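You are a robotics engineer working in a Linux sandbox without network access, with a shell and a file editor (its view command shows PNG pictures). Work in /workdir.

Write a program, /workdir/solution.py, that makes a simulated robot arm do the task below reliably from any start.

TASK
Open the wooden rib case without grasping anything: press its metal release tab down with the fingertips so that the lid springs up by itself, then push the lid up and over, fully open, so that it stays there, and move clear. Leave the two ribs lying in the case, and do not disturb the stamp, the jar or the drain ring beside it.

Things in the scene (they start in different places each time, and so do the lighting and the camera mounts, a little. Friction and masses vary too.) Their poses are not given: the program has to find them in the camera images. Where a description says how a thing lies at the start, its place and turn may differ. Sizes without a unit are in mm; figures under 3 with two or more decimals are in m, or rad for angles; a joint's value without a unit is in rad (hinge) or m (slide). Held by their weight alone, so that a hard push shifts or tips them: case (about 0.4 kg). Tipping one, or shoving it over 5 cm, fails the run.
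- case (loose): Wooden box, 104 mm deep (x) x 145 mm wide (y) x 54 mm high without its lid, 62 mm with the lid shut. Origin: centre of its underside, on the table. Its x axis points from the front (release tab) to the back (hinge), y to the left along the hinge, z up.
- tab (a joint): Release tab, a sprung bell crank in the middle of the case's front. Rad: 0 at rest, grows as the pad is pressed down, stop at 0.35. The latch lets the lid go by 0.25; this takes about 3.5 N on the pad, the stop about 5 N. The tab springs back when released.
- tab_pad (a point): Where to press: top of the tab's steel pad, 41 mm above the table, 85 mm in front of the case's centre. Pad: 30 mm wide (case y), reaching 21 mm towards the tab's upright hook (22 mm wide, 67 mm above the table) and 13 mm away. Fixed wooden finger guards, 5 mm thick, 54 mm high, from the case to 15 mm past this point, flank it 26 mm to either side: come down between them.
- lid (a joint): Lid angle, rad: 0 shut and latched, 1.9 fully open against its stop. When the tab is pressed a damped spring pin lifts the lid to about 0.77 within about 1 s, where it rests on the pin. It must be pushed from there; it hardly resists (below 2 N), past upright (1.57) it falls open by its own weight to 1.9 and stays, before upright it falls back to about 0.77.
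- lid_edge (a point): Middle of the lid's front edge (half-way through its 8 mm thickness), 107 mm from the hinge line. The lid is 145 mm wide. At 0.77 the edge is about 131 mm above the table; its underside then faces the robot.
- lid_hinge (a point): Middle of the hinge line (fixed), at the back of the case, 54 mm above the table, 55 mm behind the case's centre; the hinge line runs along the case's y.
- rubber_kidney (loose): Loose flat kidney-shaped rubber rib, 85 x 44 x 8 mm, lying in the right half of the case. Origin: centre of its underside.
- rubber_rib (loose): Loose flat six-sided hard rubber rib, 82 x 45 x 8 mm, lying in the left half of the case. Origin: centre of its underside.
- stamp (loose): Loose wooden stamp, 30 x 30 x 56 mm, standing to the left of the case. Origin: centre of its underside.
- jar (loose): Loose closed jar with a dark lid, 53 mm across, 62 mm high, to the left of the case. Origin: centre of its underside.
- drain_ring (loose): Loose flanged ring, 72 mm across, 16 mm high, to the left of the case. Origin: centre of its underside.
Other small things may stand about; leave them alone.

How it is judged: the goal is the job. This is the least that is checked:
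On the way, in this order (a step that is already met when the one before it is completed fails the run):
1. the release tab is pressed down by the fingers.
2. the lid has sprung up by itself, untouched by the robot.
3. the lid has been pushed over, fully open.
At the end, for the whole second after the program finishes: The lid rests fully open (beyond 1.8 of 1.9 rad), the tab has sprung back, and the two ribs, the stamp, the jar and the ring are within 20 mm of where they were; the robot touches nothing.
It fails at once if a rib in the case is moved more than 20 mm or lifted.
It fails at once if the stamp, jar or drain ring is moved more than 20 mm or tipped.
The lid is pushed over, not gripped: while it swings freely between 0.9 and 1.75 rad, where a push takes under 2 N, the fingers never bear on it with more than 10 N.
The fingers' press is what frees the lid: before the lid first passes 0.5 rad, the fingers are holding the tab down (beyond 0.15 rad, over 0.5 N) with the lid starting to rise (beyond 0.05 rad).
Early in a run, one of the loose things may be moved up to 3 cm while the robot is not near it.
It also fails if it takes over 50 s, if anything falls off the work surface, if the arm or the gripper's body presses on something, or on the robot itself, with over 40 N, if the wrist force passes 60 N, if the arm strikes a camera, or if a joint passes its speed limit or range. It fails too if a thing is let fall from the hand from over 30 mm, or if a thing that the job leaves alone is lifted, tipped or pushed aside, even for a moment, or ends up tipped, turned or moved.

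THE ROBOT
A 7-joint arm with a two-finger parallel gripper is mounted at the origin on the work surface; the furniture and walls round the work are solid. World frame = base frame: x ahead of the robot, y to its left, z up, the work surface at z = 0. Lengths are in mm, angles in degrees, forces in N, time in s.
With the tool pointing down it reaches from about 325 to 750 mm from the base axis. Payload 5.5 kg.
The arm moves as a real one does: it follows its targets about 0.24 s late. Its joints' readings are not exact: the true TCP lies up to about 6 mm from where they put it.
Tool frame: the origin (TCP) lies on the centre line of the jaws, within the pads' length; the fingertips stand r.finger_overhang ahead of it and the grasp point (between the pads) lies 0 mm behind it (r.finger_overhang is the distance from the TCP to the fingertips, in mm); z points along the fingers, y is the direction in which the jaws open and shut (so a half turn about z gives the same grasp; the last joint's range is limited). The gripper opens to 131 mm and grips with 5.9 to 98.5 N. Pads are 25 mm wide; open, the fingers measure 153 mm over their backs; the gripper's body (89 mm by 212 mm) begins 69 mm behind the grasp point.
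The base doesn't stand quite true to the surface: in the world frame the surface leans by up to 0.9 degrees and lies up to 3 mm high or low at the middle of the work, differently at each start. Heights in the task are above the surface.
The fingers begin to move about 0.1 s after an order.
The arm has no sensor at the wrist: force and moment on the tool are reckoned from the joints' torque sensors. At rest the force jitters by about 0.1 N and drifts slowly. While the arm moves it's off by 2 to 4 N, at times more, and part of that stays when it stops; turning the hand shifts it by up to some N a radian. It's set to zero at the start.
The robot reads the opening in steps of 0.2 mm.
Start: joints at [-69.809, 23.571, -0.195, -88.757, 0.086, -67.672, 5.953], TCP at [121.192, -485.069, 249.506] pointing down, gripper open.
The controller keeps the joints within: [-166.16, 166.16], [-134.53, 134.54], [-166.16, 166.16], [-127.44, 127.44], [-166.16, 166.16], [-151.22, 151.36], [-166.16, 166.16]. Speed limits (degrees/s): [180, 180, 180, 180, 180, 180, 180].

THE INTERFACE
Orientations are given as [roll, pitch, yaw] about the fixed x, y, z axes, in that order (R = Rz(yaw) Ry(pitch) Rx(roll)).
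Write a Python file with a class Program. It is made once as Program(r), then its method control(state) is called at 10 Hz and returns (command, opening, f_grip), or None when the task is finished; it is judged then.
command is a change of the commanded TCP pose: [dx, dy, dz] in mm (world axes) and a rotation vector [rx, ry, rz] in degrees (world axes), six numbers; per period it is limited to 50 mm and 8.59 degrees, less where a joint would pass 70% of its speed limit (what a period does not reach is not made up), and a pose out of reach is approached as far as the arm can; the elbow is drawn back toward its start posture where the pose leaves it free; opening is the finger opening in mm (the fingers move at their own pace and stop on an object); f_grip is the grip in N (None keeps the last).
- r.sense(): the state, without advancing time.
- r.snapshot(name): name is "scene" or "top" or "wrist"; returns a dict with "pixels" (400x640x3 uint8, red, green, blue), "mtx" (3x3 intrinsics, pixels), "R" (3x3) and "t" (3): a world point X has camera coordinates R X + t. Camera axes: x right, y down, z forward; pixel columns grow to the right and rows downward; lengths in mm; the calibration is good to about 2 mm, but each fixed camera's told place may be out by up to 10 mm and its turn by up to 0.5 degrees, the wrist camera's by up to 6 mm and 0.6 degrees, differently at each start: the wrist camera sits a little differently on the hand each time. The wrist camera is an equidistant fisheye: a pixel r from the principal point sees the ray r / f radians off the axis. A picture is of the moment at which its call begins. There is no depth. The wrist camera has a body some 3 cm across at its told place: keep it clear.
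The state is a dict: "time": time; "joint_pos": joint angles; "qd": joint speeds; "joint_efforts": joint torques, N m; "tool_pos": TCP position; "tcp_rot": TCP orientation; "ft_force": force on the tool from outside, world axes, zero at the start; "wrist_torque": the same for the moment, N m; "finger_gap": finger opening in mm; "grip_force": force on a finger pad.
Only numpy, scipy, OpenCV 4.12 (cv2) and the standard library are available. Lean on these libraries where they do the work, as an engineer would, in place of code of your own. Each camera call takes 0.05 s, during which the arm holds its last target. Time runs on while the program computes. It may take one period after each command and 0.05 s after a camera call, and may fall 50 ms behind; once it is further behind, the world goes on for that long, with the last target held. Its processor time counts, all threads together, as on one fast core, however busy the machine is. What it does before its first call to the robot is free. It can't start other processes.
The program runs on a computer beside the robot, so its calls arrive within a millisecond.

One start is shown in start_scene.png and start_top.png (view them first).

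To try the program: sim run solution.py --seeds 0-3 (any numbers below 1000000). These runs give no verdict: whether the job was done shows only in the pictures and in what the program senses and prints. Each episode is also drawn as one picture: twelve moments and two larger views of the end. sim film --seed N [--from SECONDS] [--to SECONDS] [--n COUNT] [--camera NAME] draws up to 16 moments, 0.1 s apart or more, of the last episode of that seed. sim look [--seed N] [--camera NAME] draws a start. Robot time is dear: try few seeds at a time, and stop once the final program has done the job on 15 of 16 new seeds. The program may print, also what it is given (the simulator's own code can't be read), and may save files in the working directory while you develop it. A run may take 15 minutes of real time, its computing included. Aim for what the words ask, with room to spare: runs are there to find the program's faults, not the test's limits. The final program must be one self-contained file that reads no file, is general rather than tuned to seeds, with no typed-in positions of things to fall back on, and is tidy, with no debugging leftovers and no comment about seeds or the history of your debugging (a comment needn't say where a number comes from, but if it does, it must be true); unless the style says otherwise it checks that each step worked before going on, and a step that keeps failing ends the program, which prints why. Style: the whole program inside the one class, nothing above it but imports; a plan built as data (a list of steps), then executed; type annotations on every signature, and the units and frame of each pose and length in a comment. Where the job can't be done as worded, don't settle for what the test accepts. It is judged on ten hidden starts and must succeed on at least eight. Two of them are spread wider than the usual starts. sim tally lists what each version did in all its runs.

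View /workdir/start_scene.png

View /workdir/start_top.png

```bash
cd /workdir; ls -la; sim --help; sim run --help; sim look --help; sim film --help; nproc; python3 -c "import cv2,scipy,numpy;print(cv2.__version__,scipy.__version__,numpy.__version__)"
```

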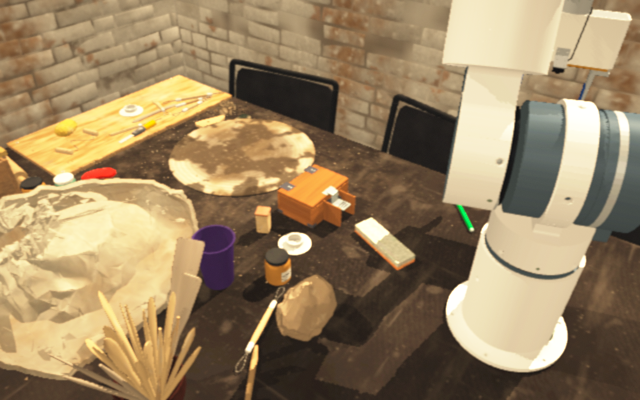

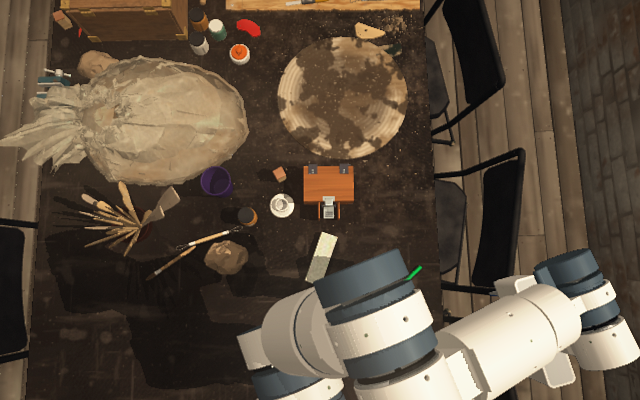

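```text
total 708
drwxr-xr-x  3 agent agent   4096 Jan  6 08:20 .
drwxr-xr-x 23 root  root    4096 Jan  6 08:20 ..
drwxr-xr-x  2 agent agent   4096 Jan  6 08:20 pics
-rw-r--r--  1 agent agent 350185 Jan  1  1970 start_scene.png
-rw-r--r--  1 agent agent 359458 Jan  1  1970 start_top.png
usage: sim [-h] {run,look,film,tally} ...

positional arguments:
  {run,look,film,tally}

options:
  -h, --help            show this help message and exit
usage: sim run [-h] [--seeds SEEDS] [--film] program

positional arguments:
  program

options:
  -h, --help     show this help message and exit
  --seeds SEEDS
  --film
usage: sim look [-h] [--seed SEED] [--camera CAMERA]

options:
  -h, --help       show this help message and exit
  --seed SEED
  --camera CAMERA
usage: sim film [-h] [--seed SEED] [--from START] [--to STOP] [--n N]
                [--camera CAMERA]

options:
  -h, --help       show this help message and exit
  --seed SEED
  --from START
  --to STOP
  --n N
  --camera CAMERA
4
4.12.0 1.16.1 2.3.5
```

```bash
cd /workdir; for s in 1 2 3 4 5 6 7 8; do sim look --seed $s --camera top; done; sim look --seed 1 --camera wrist; ls pics; sim tally
```

```text
picture: /workdir/pics/look_1.png
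picture: /workdir/pics/look_2.png
picture: /workdir/pics/look_3.png
picture: /workdir/pics/look_4.png
picture: /workdir/pics/look_5.png
picture: /workdir/pics/look_6.png
picture: /workdir/pics/look_7.png
picture: /workdir/pics/look_8.png
picture: /workdir/pics/look_9.png
look_1.png
look_2.png
look_3.png
look_4.png
look_5.png
look_6.png
look_7.png
look_8.png
look_9.png
no runs yet
```

```bash
cd /workdir; python3 -c "
import cv2,numpy as np
im=[cv2.imread(f'pics/look_{i}.png') for i in range(1,10)]
print([i.shape for i in im])
im=[cv2.resize(i,(640,400)) for i in im]
cv2.imwrite('m.png',np.vstack([np.hstack(im[i*3:i*3+3]) for i in range(3)]))"
```

View /workdir/m.png

```text
[(400, 640, 3), (400, 640, 3), (400, 640, 3), (400, 640, 3), (400, 640, 3), (400, 640, 3), (400, 640, 3), (400, 640, 3), (400, 640, 3)]
```

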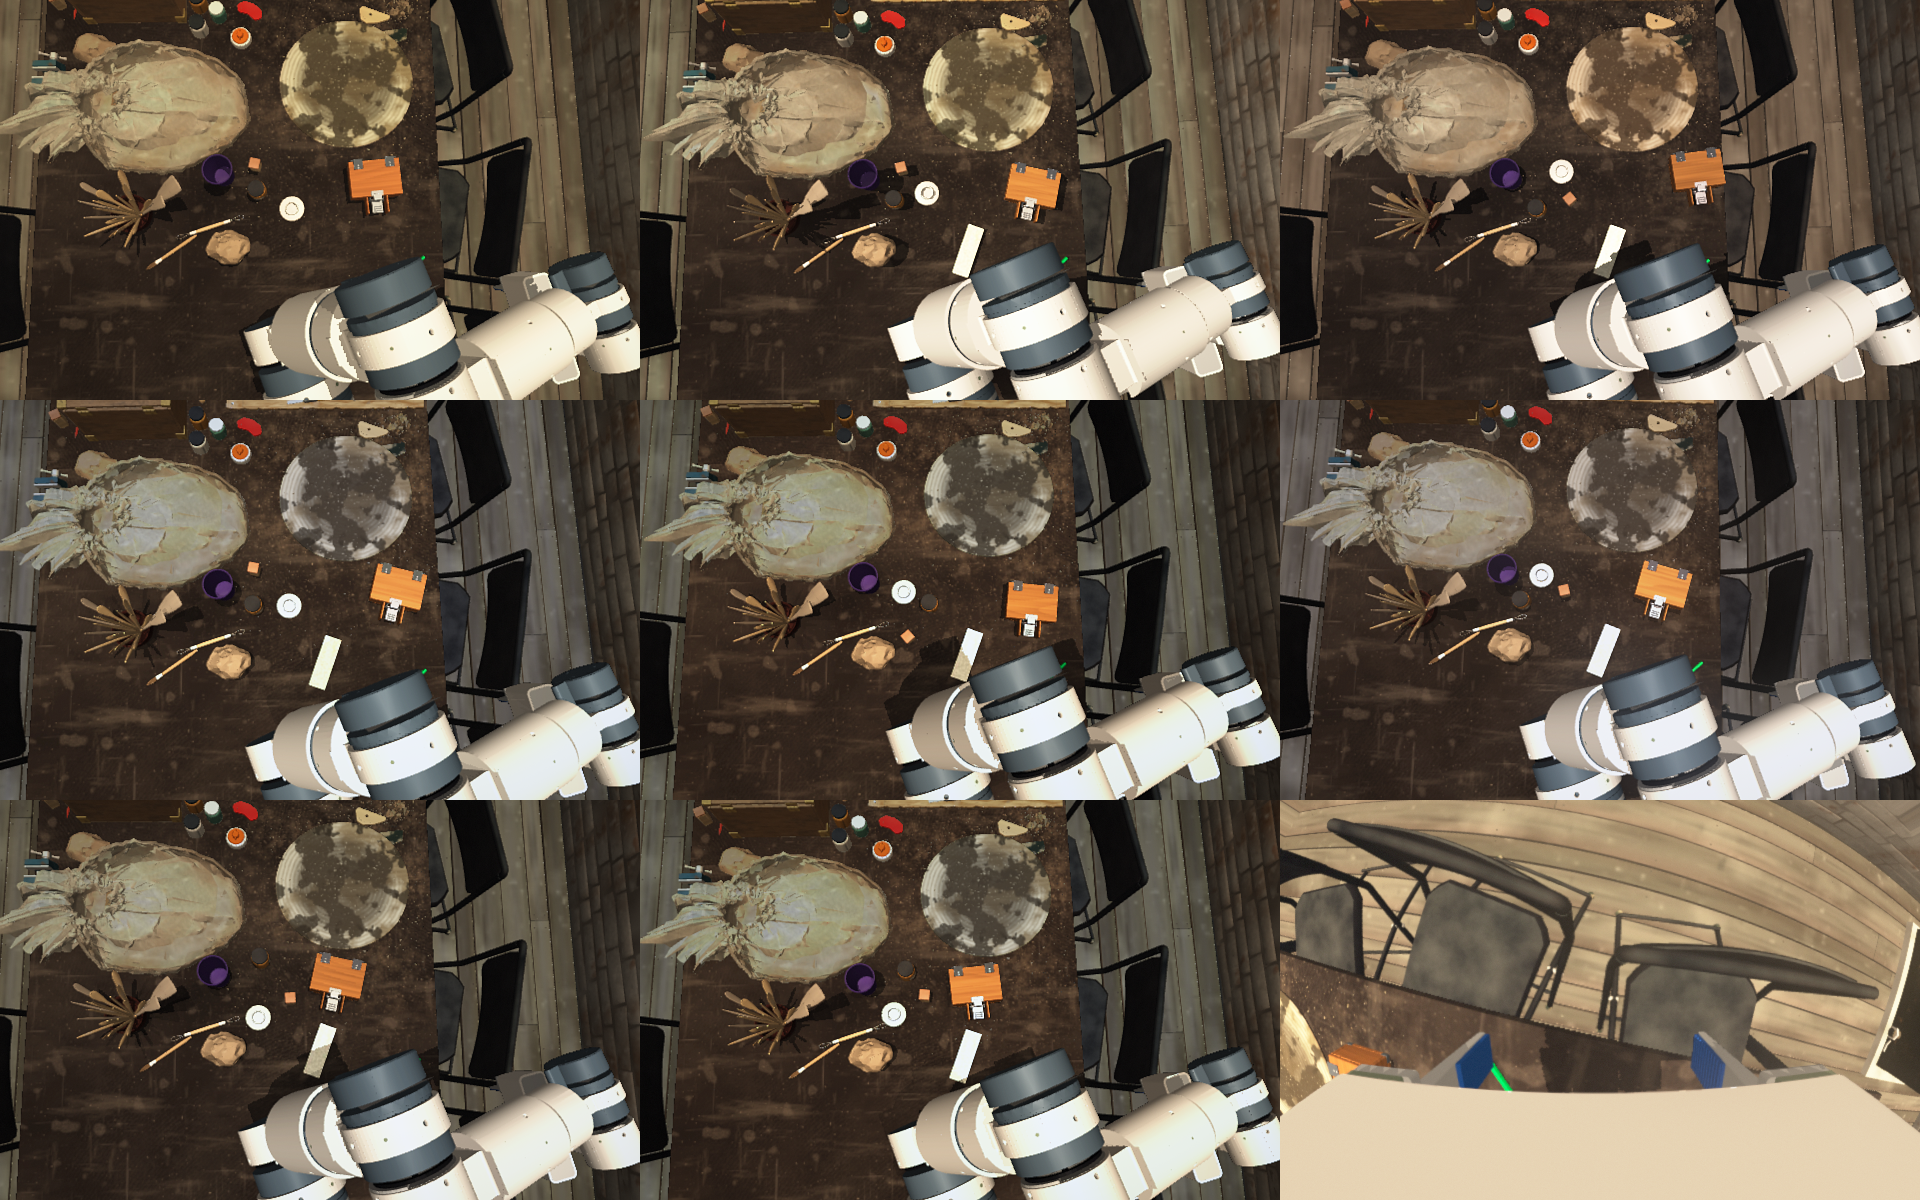

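```bash
cd /workdir; mkdir -p d; cat > probe0.py <<'E'
import numpy as np, pickle
np.set_printoptions(precision=3,suppress=True)
class Program:
    def __init__(s,r):
        s.r=r;s.n=0
        print([a for a in dir(r) if not a.startswith('_')], r.finger_overhang)
    def control(s,st):
        s.n+=1
        if s.n==1:
            print(st)
            D={c:s.r.snapshot(c) for c in('top','scene','wrist')}
            for c in D: print(c,D[c]['mtx'],D[c]['R'],-np.array(D[c]['R']).T@D[c]['t'],D[c].keys())
            pickle.dump((st,D),open('d/p0.pkl','wb'))
        if s.n<20:
            print(st['time'],st['finger_gap'],st['grip_force'])
            return [0]*6,0,10
        D={c:s.r.snapshot(c) for c in('wrist',)}
        pickle.dump((st,D),open('d/p1.pkl','wb'))
E
sim run probe0.py --seeds 1
```

```text
seed 1: ran (3.4 s)
  peaks (forces smoothed over 0.04 s; joint_speed as a share of its limit): {'wrist_N': 0.67, 'joint_speed': 0.0}
  printed:
    ['PlanningError', 'finger_overhang', 'sense', 'snapshot'] 11.0
    {'time': 0.0, 'joint_pos': array([-69.812,  23.968,  -0.121, -89.15 ,   0.158, -67.669,   5.953]), 'qd': array([-0.249,  0.035,  0.021,  0.1  ,  0.042,  0.053,  0.06 ]), 'joint_efforts': array([  0.591, -57.494,  -4.612,  21.828,  -1.79 ,  -0.071,   0.041]), 'tool_pos': array([ 120.784, -480.902,  243.71 ]), 'tcp_rot': array([-179.986,    0.792,  -75.937]), 'ft_force': array([0., 0., 0.]), 'wrist_torque': array([ 0.003, -0.007,  0.002]), 'grip_force': 0.0, 'finger_gap': 131.112}
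    top [[466.364   0.    316.258]
     [  0.    466.364 202.77 ]
     [  0.      0.      1.   ]] [[-0.019 -1.     0.003]
     [-0.994  0.019 -0.108]
     [ 0.108 -0.005 -0.994]] [ 270.679  -12.454 1362.17 ] dict_keys(['pixels', 'mtx', 'R', 't'])
    scene [[494.337   0.    322.082]
     [  0.    494.337 199.426]
     [  0.      0.      1.   ]] [[-0.816 -0.579  0.005]
     [-0.36   0.501 -0.787]
     [ 0.453 -0.644 -0.617]] [-35.04  698.778 728.06 ] dict_keys(['pixels', 'mtx', 'R', 't'])
    wrist [[309.707   0.    318.474]
     [  0.    309.707 204.278]
     [  0.      0.      1.   ]] [[-0.97  -0.243  0.001]
     [-0.234  0.937  0.259]
     [-0.064  0.251 -0.966]] [ 138.16  -555.679  415.026] dict_keys(['pixels', 'mtx', 'R', 't'])
    0.0 131.112 0.0
    0.25 131.112 0.0
    0.35 116.64 0.0
    0.45 94.176 0.0
    0.55 70.848 0.0
    0.65 47.304 0.0
    0.75 23.76 0.0
    0.85 4.32 0.0
    0.95 0.432 0.0
    1.05 0.432 0.0
    1.15 0.432 0.0
    1.25 0.432 0.0
    1.35 0.432 0.0
    1.45 0.432 0.0
    1.55 0.432 0.0
    1.65 0.432 0.0
    1.75 0.432 0.0
    1.85 0.432 0.0
    1.95 0.432 0.0
seed 1 drawn, picture: /workdir/pics/film_1_1.png
1 run
```

```bash
cd /workdir; python3 -c "
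import pickle,cv2,numpy as np
from scipy.spatial.transform import Rotation as Ro
st,D=pickle.load(open('d/p1.pkl','rb'))
w=D['wrist'];Rt=Ro.from_euler('xyz',st['tcp_rot'],degrees=True).as_matrix()
print(Rt.T@(-w['R'].T@w['t']-st['tool_pos']));print(Rt.T@w['R'].T)
cv2.imwrite('a.png',cv2.resize(w['pixels'][...,::-1],None,fx=2,fy=2,interpolation=cv2.INTER_CUBIC))
"
```

View /workdir/a.png

View /workdir/pics/film_1_1.png

```text
[  74.33380723    1.12536172 -172.05735102]
[[-2.90507318e-04 -9.69117301e-01 -2.46600025e-01]
 [ 9.99998786e-01 -6.59091333e-04  1.41212415e-03]
 [-1.53104588e-03 -2.46599315e-01  9.69116316e-01]]
```

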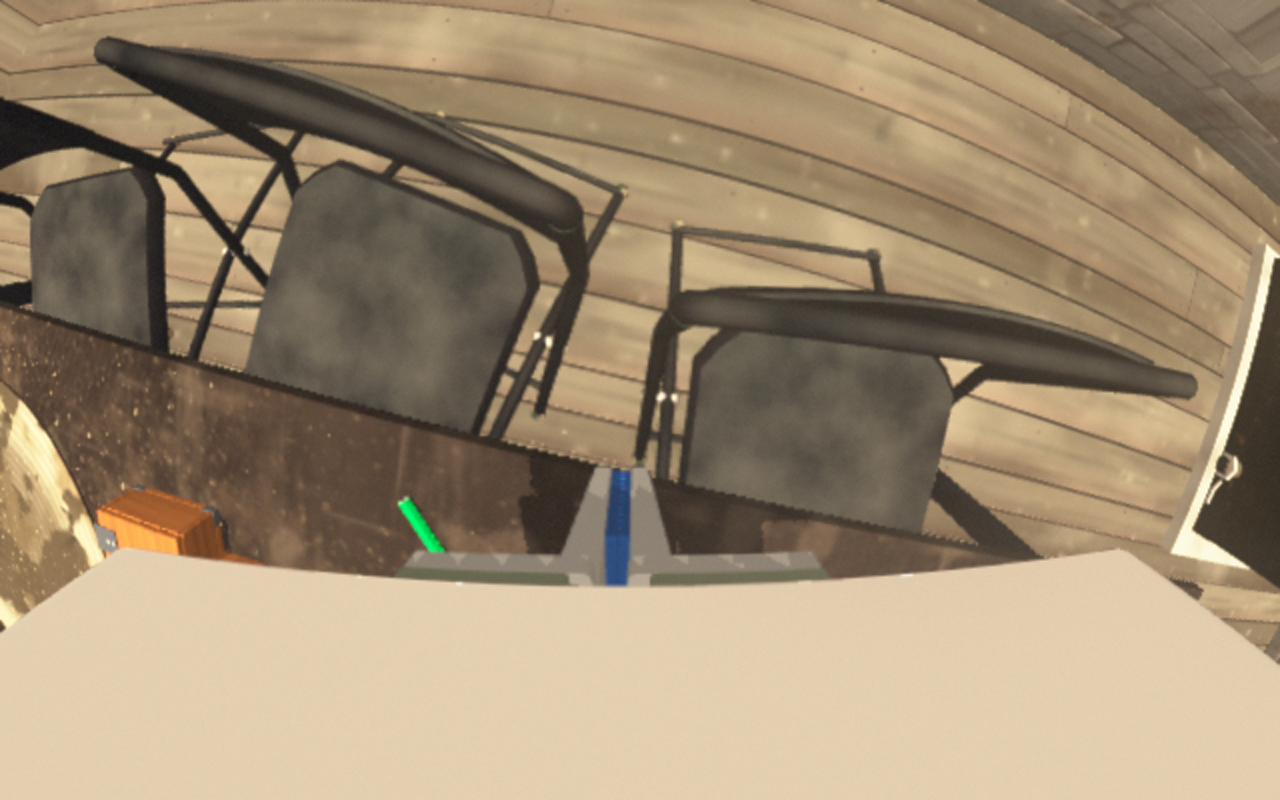

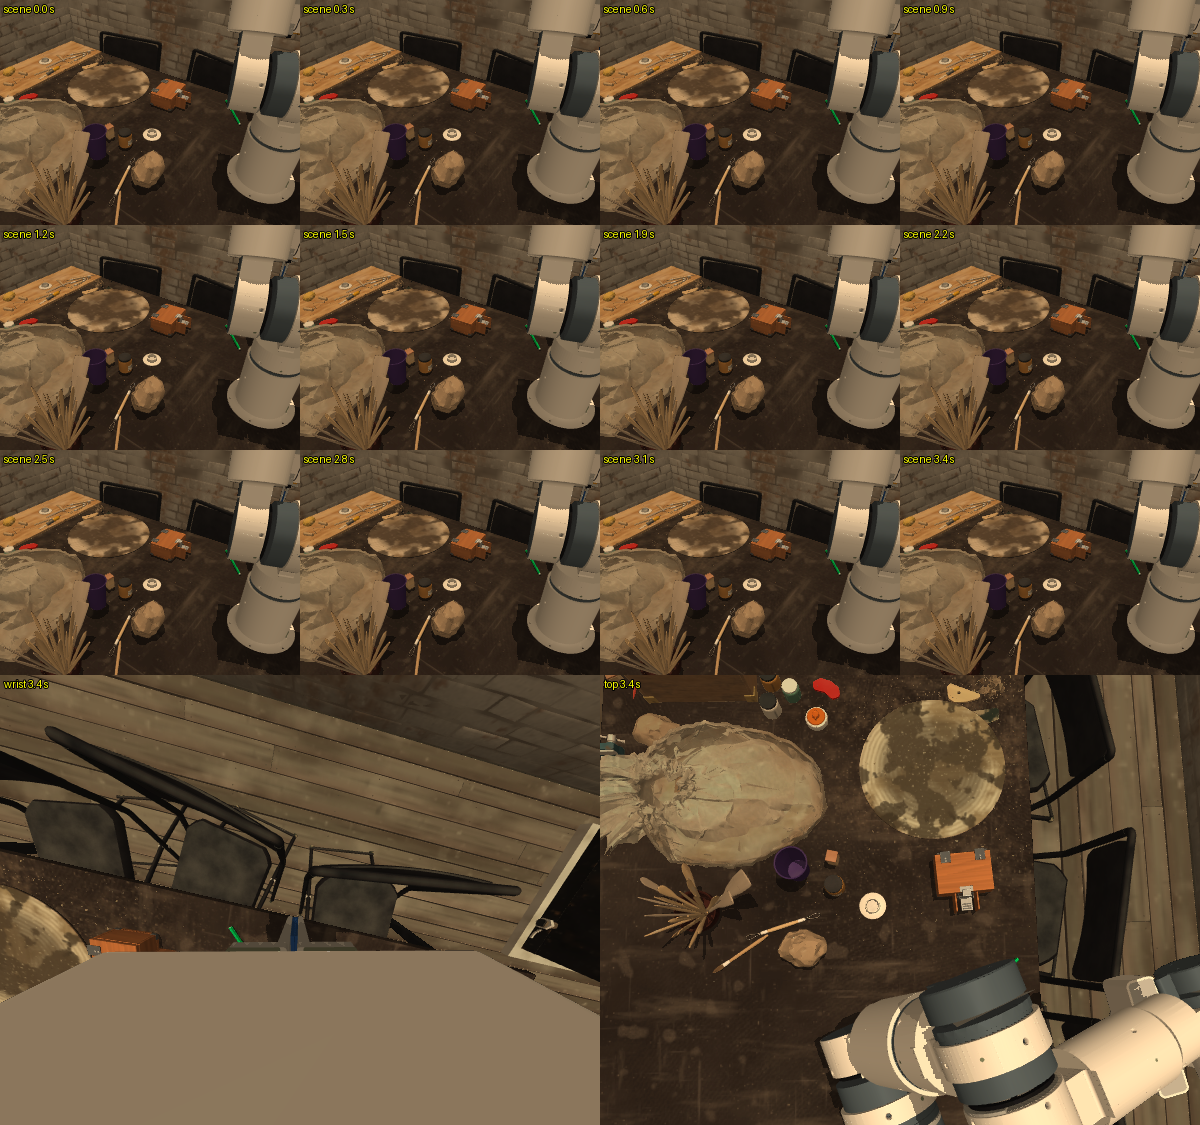

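```bash
cd /workdir; cat > probe1.py <<'E'
import numpy as np, pickle, cv2, time
from scipy.spatial.transform import Rotation as Ro
np.set_printoptions(precision=2,suppress=True)
class Program:
    def __init__(s,r):
        s.r=r;s.g=s.run();s.log=[];s.shots=[]
    def control(s,st):
        s.st=st;s.log.append(st)
        c=next(s.g,None)
        if c is None:
            pickle.dump((s.log,s.shots),open('d/h_%d.pkl'%int(s.c[1]),'wb'));return None
        return c,0,20
    def shot(s):
        s.shots.append((s.st,{c:s.r.snapshot(c) for c in('wrist','top','scene')}))
    def move(s,p,R,T):
        p0,R0=s.p,s.R;rv=(R*R0.inv()).as_rotvec();n=int(T*10)
        for i in range(1,n+1):
            u=i/n;u=u*u*(3-2*u)
            pn=p0+(p-p0)*u;Rn=Ro.from_rotvec(rv*u)*R0
            c=np.r_[pn-s.p,(Rn*s.R.inv()).as_rotvec(degrees=True)];s.p,s.R=pn,Rn
            yield c
        for i in range(8): yield np.zeros(6)
        print(round(s.st['time'],1),p,s.st['tool_pos']-p,(Ro.from_euler('xyz',s.st['tcp_rot'],degrees=True)*R.inv()).as_rotvec(degrees=True),s.st['joint_pos'],s.st['ft_force'])
    def run(s):
        s.p=s.st['tool_pos'].copy();s.R=Ro.from_euler('xyz',s.st['tcp_rot'],degrees=True)
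        s.shot();t=s.shots[0][1]['top']
        h=cv2.cvtColor(t['pixels'],cv2.COLOR_RGB2HSV)
        m=cv2.inRange(h,(5,140,110),(18,255,255));m[:130]=0
        m=cv2.morphologyEx(m,cv2.MORPH_OPEN,np.ones((5,5)))
        cs,_=cv2.findContours(m,0,1);c=max(cs,key=cv2.contourArea)[:,0]
        d=np.c_[c,np.ones(len(c))]@np.linalg.inv(t['mtx']).T@t['R'];o=-t['R'].T@t['t']
        P=o+d*((62-o[2])/d[:,2:]);(x,y),(w,hh),a=cv2.minAreaRect(P[:,:2].astype('f4'))
        a=(a+45)%90-45;print(x,y,w,hh,a);s.c=np.array([x,y,0]);C=Ro.from_euler('z',a,degrees=True)
        def pose(x,y,z,l): return s.c+C.apply([x,y,z]),C*Ro.from_euler('y',-l,degrees=True)*Ro.from_euler('x',180,degrees=True)
        yield from s.move(*pose(-90,0,220,0),3);s.shot()
        yield from s.move(*pose(-90,0,150,0),1);s.shot()
        yield from s.move(*pose(-90,0,100,0),1);s.shot()
        yield from s.move(*pose(-90,0,100,6),1);s.shot()
        yield from s.move(*pose(-40,0,150,15),1.5);s.shot()
        p,R=pose(40,-40,200,10)
        yield from s.move(p,Ro.from_euler('xz',[20,-30],degrees=True)*R,2);s.shot()
        p,R=pose(-40,0,130,0)
        yield from s.move(p,Ro.from_euler('z',90,degrees=True)*R,3);s.shot()
E
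sim run probe1.py --seeds 8; ls d
```

```text
seed 8: ran (20.6 s)
  peaks (forces smoothed over 0.04 s; joint_speed as a share of its limit): {'wrist_N': 1.12, 'joint_speed': 0.23}
  printed:
    494.6297607421875 -87.51431274414062 105.26107788085938 146.4934539794922 4.568167209625244
    4.0 [404.92 -94.68 220.  ] [ 0.43 -4.37  5.82] [ 0.02 -0.8  -0.02] [ -12.99   12.23    7.67 -108.9    -1.79  -58.2    -9.11] [ 7.82  1.62 -0.07]
    5.9 [404.92 -94.68 150.  ] [-0.26 -4.07  5.53] [ 0.06 -0.74 -0.04] [  -6.48   20.3    -0.16 -112.16    0.27  -46.82  -11.34] [7.21 0.96 0.51]
    7.8 [404.92 -94.68 100.  ] [-0.76 -4.03  5.4 ] [ 0.06 -0.7  -0.04] [  -3.8    26.71   -3.66 -113.76    2.85  -38.92  -13.8 ] [7.1  1.49 1.54]
    9.8 [404.92 -94.68 100.  ] [-0.7  -4.48  6.36] [ 0.06 -0.83 -0.12] [  -3.11   24.32   -6.09 -118.43    7.86  -30.94  -19.48] [7.25 1.54 0.83]
    12.2 [454.76 -90.7  150.  ] [ 0.77 -4.68  6.48] [ 0.05 -0.9  -0.1 ] [  -2.56   19.41   -7.05 -115.9    12.01  -29.84  -23.01] [6.41 0.92 0.86]
    15.2 [ 537.69 -124.2   200.  ] [ 1.06 -3.73  4.97] [-0.18 -0.56 -0.3 ] [-20.53  24.11  -0.61 -96.72  25.81 -47.73  -9.27] [ 3.84 -0.4  -0.52]
    19.1 [454.76 -90.7  130.  ] [ 0.48 -4.28  5.81] [ 0.77  0.01 -0.02] [ -11.38   25.46    7.33 -106.85   -3.21  -47.99  -97.16] [6.48 9.03 0.42]
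seed 8 drawn, picture: /workdir/pics/film_2_8.png
1 run
h_-87.pkl
p0.pkl
p1.pkl
```

```bash
cd /workdir; cat > an.py <<'E'
import pickle,cv2,numpy as np
from scipy.spatial.transform import Rotation as Ro
from scipy.optimize import least_squares
np.set_printoptions(precision=2,suppress=True,linewidth=150)
log,sh=pickle.load(open('d/h_-87.pkl','rb'))
for s in log[:8]+log[38:80]: print(round(s['time'],2),s['tool_pos'],s['tcp_rot'],s['ft_force'])
im=[s[1]['wrist']['pixels'][...,::-1] for s in sh[1:]]+[sh[4][1]['scene']['pixels'][...,::-1],sh[4][1]['top']['pixels'][...,::-1]]
cv2.imwrite('m.png',np.vstack([np.hstack(im[i*3:i*3+3]) for i in range(3)]))
cv2.imwrite('a.png',cv2.resize(im[2][20:320,130:510],None,fx=4,fy=4,interpolation=cv2.INTER_CUBIC))
def fk(q,p):
    T=np.eye(4);ax='zyzyzyz';sg=[1,1,1,-1,1,-1,1]
    off=[(0,0,0),(0,0,p[0]),(0,0,0),(p[4],0,p[1]),(p[5],p[6],0),(0,0,p[2]),(p[7],p[8],p[3])]
    for i in range(7):
        A=np.eye(4);A[:3,3]=off[i];A[:3,:3]=Ro.from_euler(ax[i],sg[i]*q[i],degrees=True).as_matrix();T=T@A
    return T
r=least_squares(lambda p:np.concatenate([fk(s['joint_pos'],p)[:3,3]-s['tool_pos'] for s in log[::3]]),[340,400,400,300,0,0,0,0,0])
print(r.x,np.abs(r.fun).max())
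E
python3 an.py
```

View /workdir/m.png

View /workdir/a.png

```text
0.0 [ 120.84 -480.91  243.7 ] [-179.98    0.79  -75.93] [0. 0. 0.]
0.25 [ 120.72 -481.07  243.93] [-179.99    0.76  -75.94] [ 0.32 -0.21  0.72]
0.35 [ 120.74 -481.03  243.88] [-179.99    0.77  -75.94] [0.6  0.36 0.82]
0.45 [ 121.44 -481.    245.01] [-179.98    0.63  -75.73] [ 0.3   1.81 -0.9 ]
0.55 [ 124.53 -479.03  246.97] [-179.94    0.28  -75.  ] [ 0.02 -0.43 -0.05]
0.65 [ 128.45 -473.62  247.74] [-179.93    0.15  -73.9 ] [-0.05 -1.18  0.53]
0.75 [ 133.3  -466.54  248.06] [-179.98    0.05  -72.39] [ 0.16 -0.7   0.63]
0.85 [ 140.84 -457.47  247.82] [-179.96   -0.02  -70.37] [-0.11 -0.95 -1.08]
3.95 [405.35 -99.05 225.82] [179.96  -0.8    4.55] [ 7.82  1.62 -0.07]
4.2 [405.29 -98.86 225.75] [179.98  -0.79   4.54] [ 7.45  1.36 -0.19]
4.3 [404.73 -98.8  225.19] [179.99  -0.71   4.54] [8.65 1.65 0.78]
4.4 [405.2  -98.97 223.3 ] [179.99  -0.75   4.52] [7.53 1.78 1.1 ]
4.5 [408.05 -99.24 219.68] [179.93  -1.06   4.53] [8.43 0.76 1.26]
4.6 [406.98 -98.99 211.95] [179.97  -0.94   4.53] [6.75 1.04 1.34]
4.7 [406.23 -98.88 202.78] [179.99  -0.85   4.53] [7.65 3.09 1.71]
4.8 [405.96 -98.8  192.98] [-180.     -0.81    4.54] [7.26 1.99 1.41]
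4.9 [405.72 -98.75 183.12] [-179.99   -0.78    4.54] [8.   0.33 1.72]
5.0 [405.53 -98.73 173.98] [-179.99   -0.76    4.54] [7.21 2.24 1.4 ]
5.1 [405.34 -98.73 166.36] [-179.98   -0.74    4.54] [7.92 0.89 1.14]
5.2 [405.21 -98.72 161.06] [-179.99   -0.73    4.53] [7.81 1.77 0.83]
5.3 [405.27 -98.77 158.25] [-180.     -0.76    4.53] [7.97 0.82 0.51]
5.4 [405.21 -98.8  156.97] [179.99  -0.78   4.53] [7.14 0.57 1.03]
5.5 [404.49 -98.73 156.09] [-180.     -0.72    4.53] [8.05 1.84 1.54]
5.6 [403.46 -98.61 155.35] [-179.98   -0.63    4.53] [8.01 1.94 0.35]
5.7 [402.85 -98.55 154.93] [-179.97   -0.57    4.52] [ 7.61  1.49 -0.05]
5.8 [404.03 -98.69 155.34] [-179.99   -0.68    4.53] [7.79 1.31 0.23]
5.9 [404.66 -98.76 155.53] [180.    -0.74   4.53] [7.21 0.96 0.51]
6.15 [405.31 -98.83 155.68] [179.98  -0.81   4.53] [ 7.27 -0.12  0.72]
6.25 [405.05 -98.79 155.32] [179.99  -0.77   4.53] [7.53 0.02 0.88]
6.35 [405.68 -98.91 153.85] [179.98  -0.84   4.53] [7.19 1.9  1.28]
6.45 [407.31 -99.07 151.07] [179.95  -0.99   4.53] [8.06 1.57 0.58]
6.55 [408.39 -99.13 146.44] [179.93  -1.08   4.55] [7.58 0.39 1.67]
6.65 [406.86 -98.93 139.61] [179.97  -0.92   4.53] [6.86 1.24 0.61]
6.75 [406.23 -98.86 132.47] [179.98  -0.85   4.54] [8.06 1.32 1.05]
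6.85 [405.88 -98.8  125.39] [179.99  -0.81   4.54] [7.95 1.49 0.36]
6.95 [405.6  -98.78 118.83] [180.    -0.78   4.54] [7.87 1.99 0.4 ]
7.05 [405.4  -98.77 113.37] [-180.     -0.76    4.53] [7.11 2.64 0.1 ]
7.15 [405.27 -98.77 109.57] [-180.     -0.76    4.53] [7.17 1.11 0.85]
7.25 [405.27 -98.81 107.55] [180.    -0.77   4.53] [7.69 0.82 0.38]
7.35 [405.24 -98.82 106.66] [179.99  -0.78   4.53] [7.13 0.56 0.99]
7.45 [404.8  -98.77 106.1 ] [179.99  -0.76   4.53] [7.58 0.42 1.35]
7.55 [404.17 -98.7  105.67] [-179.99   -0.7     4.53] [7.44 0.78 1.92]
7.65 [403.49 -98.62 105.31] [-179.98   -0.64    4.53] [7.88 1.72 1.82]
7.75 [403.03 -98.58 105.08] [-179.97   -0.6     4.52] [7.16 1.85 1.41]
7.85 [404.16 -98.71 105.4 ] [-180.     -0.71    4.53] [7.1  1.49 1.54]
8.1 [405.22 -98.85 105.67] [179.98  -0.81   4.53] [6.82 0.5  1.59]
8.2 [405.02 -98.76 105.71] [180.    -0.82   4.54] [7.09 0.31 1.29]
8.3 [406.43 -98.96 105.79] [179.98  -1.1    4.54] [6.16 1.01 0.63]
8.4 [407.5  -99.09 105.13] [179.96  -1.52   4.56] [8.21 1.49 1.  ]
8.5 [405.17 -98.82 103.8 ] [-179.97   -1.84    4.53] [6.91 1.85 0.49]
[384.29 428.92 369.68 359.78  -4.74  31.57  39.05 -15.58 -90.36] 18.958383410365514
```

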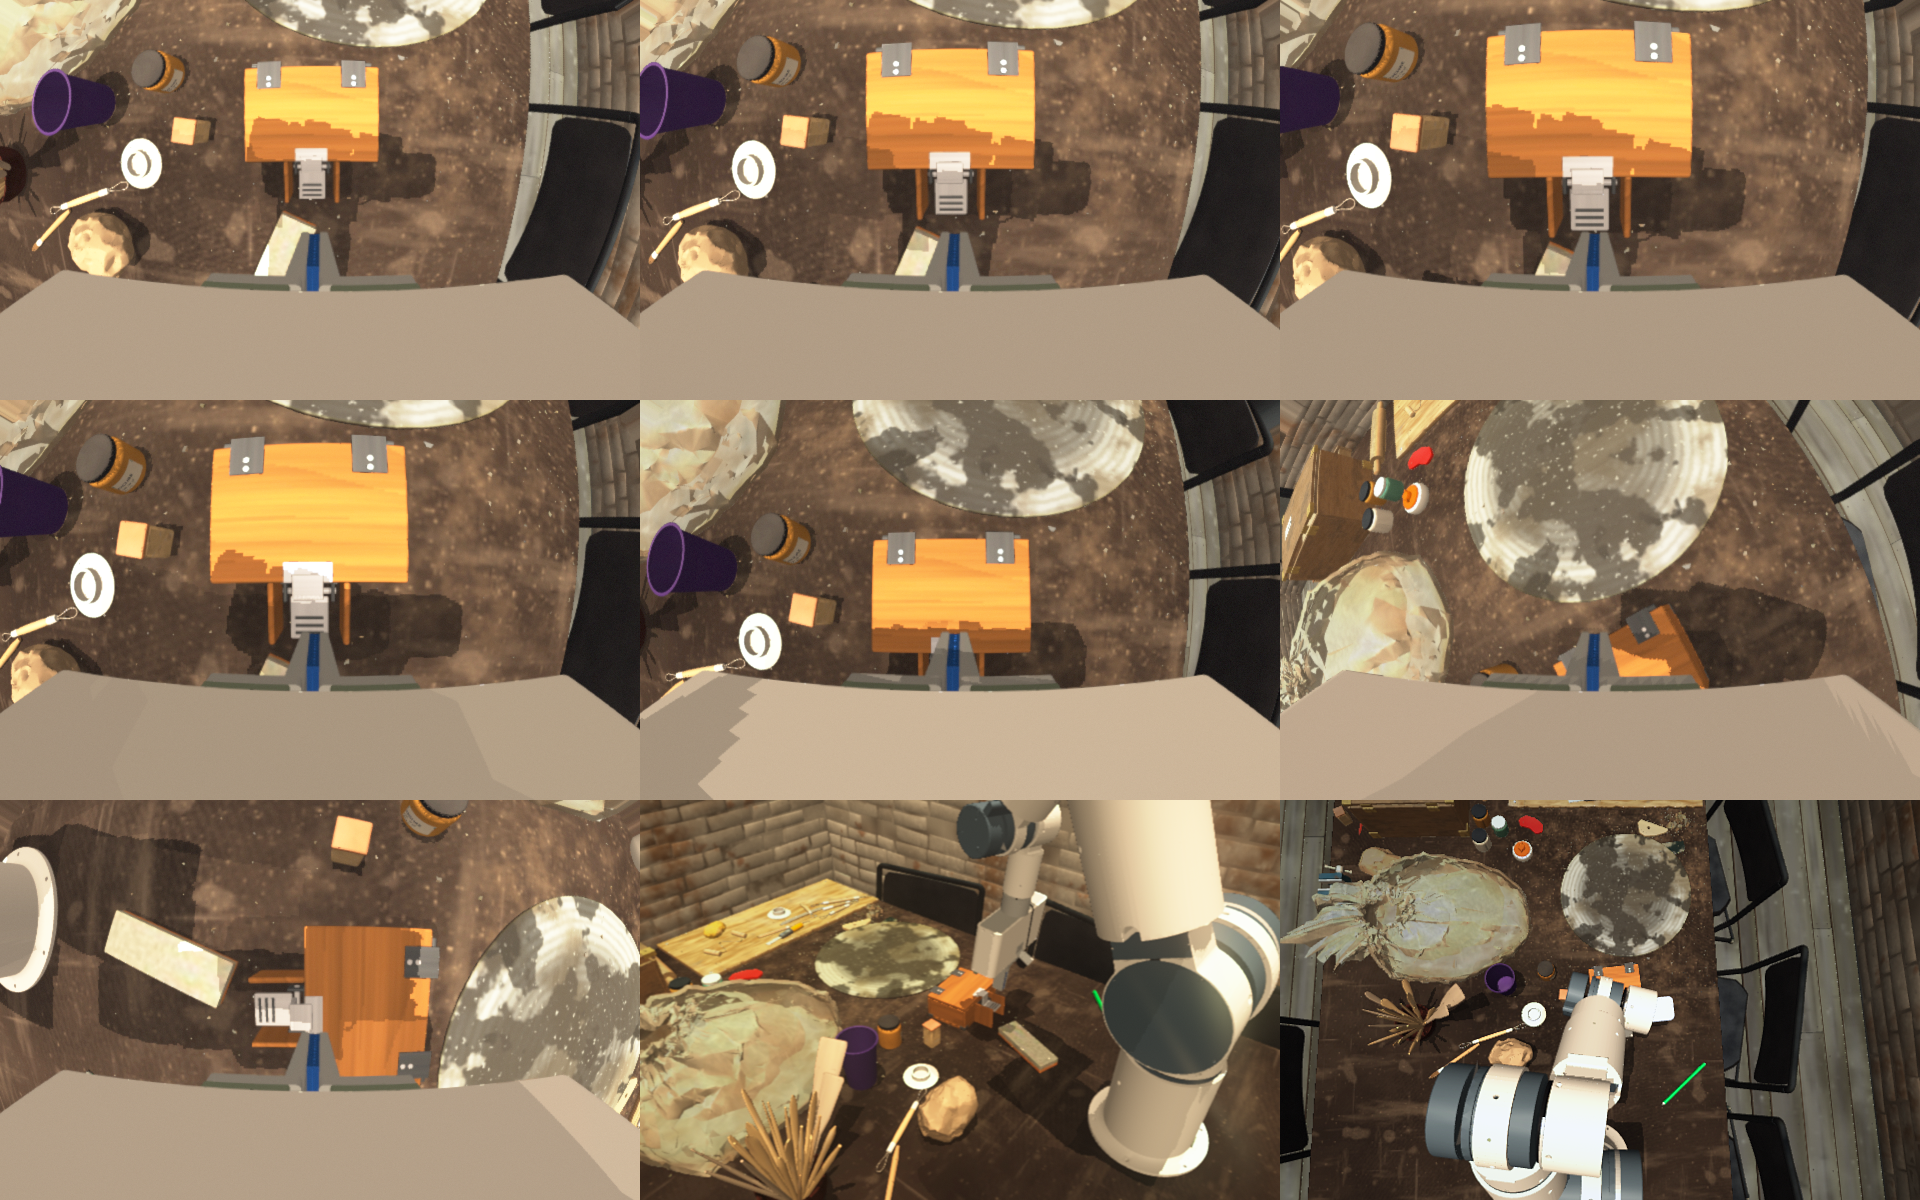

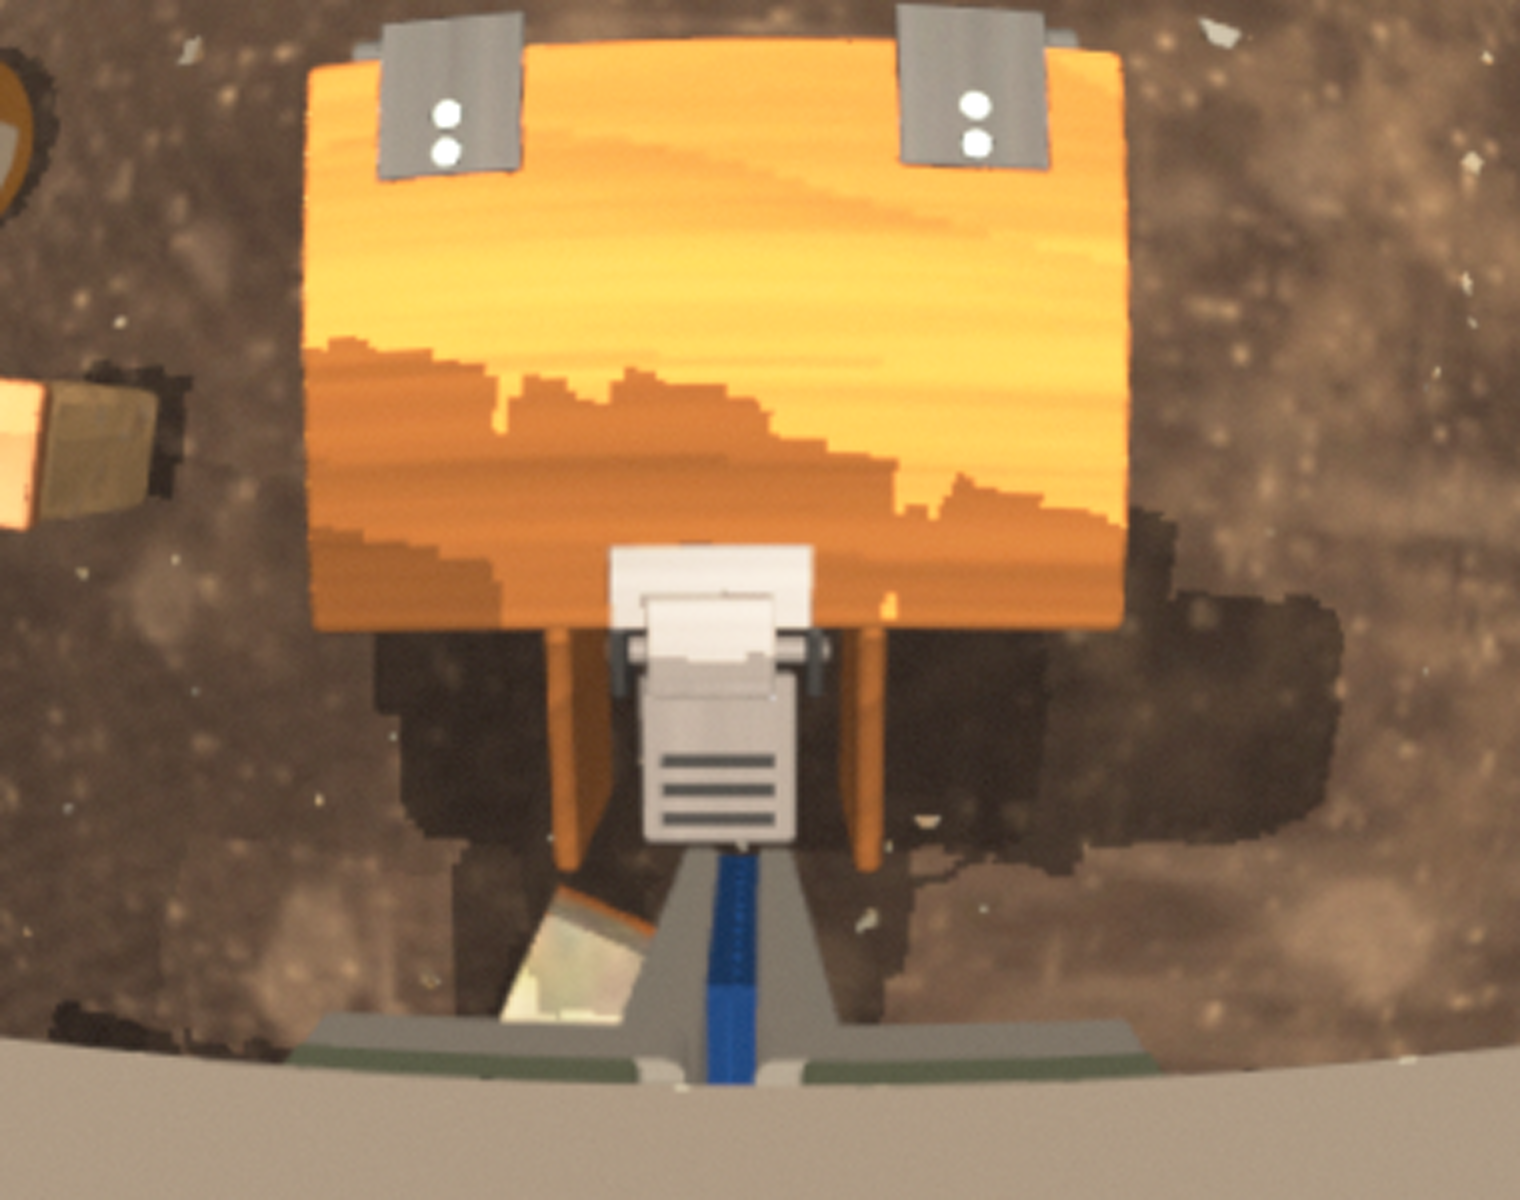

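```bash
cd /workdir; cat > an2.py <<'E'
import pickle,cv2,numpy as np
from scipy.spatial.transform import Rotation as Ro
np.set_printoptions(precision=2,suppress=True,linewidth=150)
log,sh=pickle.load(open('d/h_-87.pkl','rb'))
sh=[pickle.load(open('d/p0.pkl','rb'))]+sh
out=[]
for st,D in sh:
    w=D['wrist'];Rt=Ro.from_euler('xyz',st['tcp_rot'],degrees=True).as_matrix()
    print(Rt.T@(-w['R'].T@w['t']-st['tool_pos']),Ro.from_matrix(Rt.T@w['R'].T).as_euler('xyz',degrees=True),w['mtx'][[0,0,1],[0,2,2]])
for st,D in sh[:2]:
    w=D['wrist'];Rt=Ro.from_euler('xyz',st['tcp_rot'],degrees=True).as_matrix()
    im=cv2.resize(w['pixels'][210:300,160:480,::-1],None,fx=6,fy=6,interpolation=cv2.INTER_CUBIC)
    for y in(-65.5,65.5):
      for z in (11,0,-11,-22):
        X=w['R']@(Rt@[12.5,y,z]+st['tool_pos'])+w['t'];r=np.hypot(*X[:2]);u=X[:2]/r*np.arctan2(r,X[2])*w['mtx'][0,0]+w['mtx'][:2,2]
        cv2.circle(im,tuple(int(v) for v in (u-[160,210]+.5)*6),3,(0,0,255),-1)
    out.append(im)
cv2.imwrite('a.png',np.vstack(out))
E
python3 an2.py
```

View /workdir/a.png

```text
[  74.38    1.27 -172.36] [-14.24   0.09  90.03] [309.71 318.47 204.28]
[  74.33    1.13 -172.05] [-14.28   0.09  90.02] [309.71 318.47 204.28]
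[  74.33    1.13 -172.05] [-14.28   0.09  90.02] [309.71 318.47 204.28]
[  74.33    1.13 -172.05] [-14.28   0.09  90.02] [309.71 318.47 204.28]
[  74.33    1.14 -172.05] [-14.28   0.09  90.02] [309.71 318.47 204.28]
[  74.33    1.14 -172.06] [-14.28   0.09  90.02] [309.71 318.47 204.28]
[  74.33    1.14 -172.05] [-14.28   0.09  90.02] [309.71 318.47 204.28]
[  74.33    1.14 -172.05] [-14.28   0.09  90.02] [309.71 318.47 204.28]
[  74.33    1.14 -172.06] [-14.28   0.09  90.02] [309.71 318.47 204.28]
```

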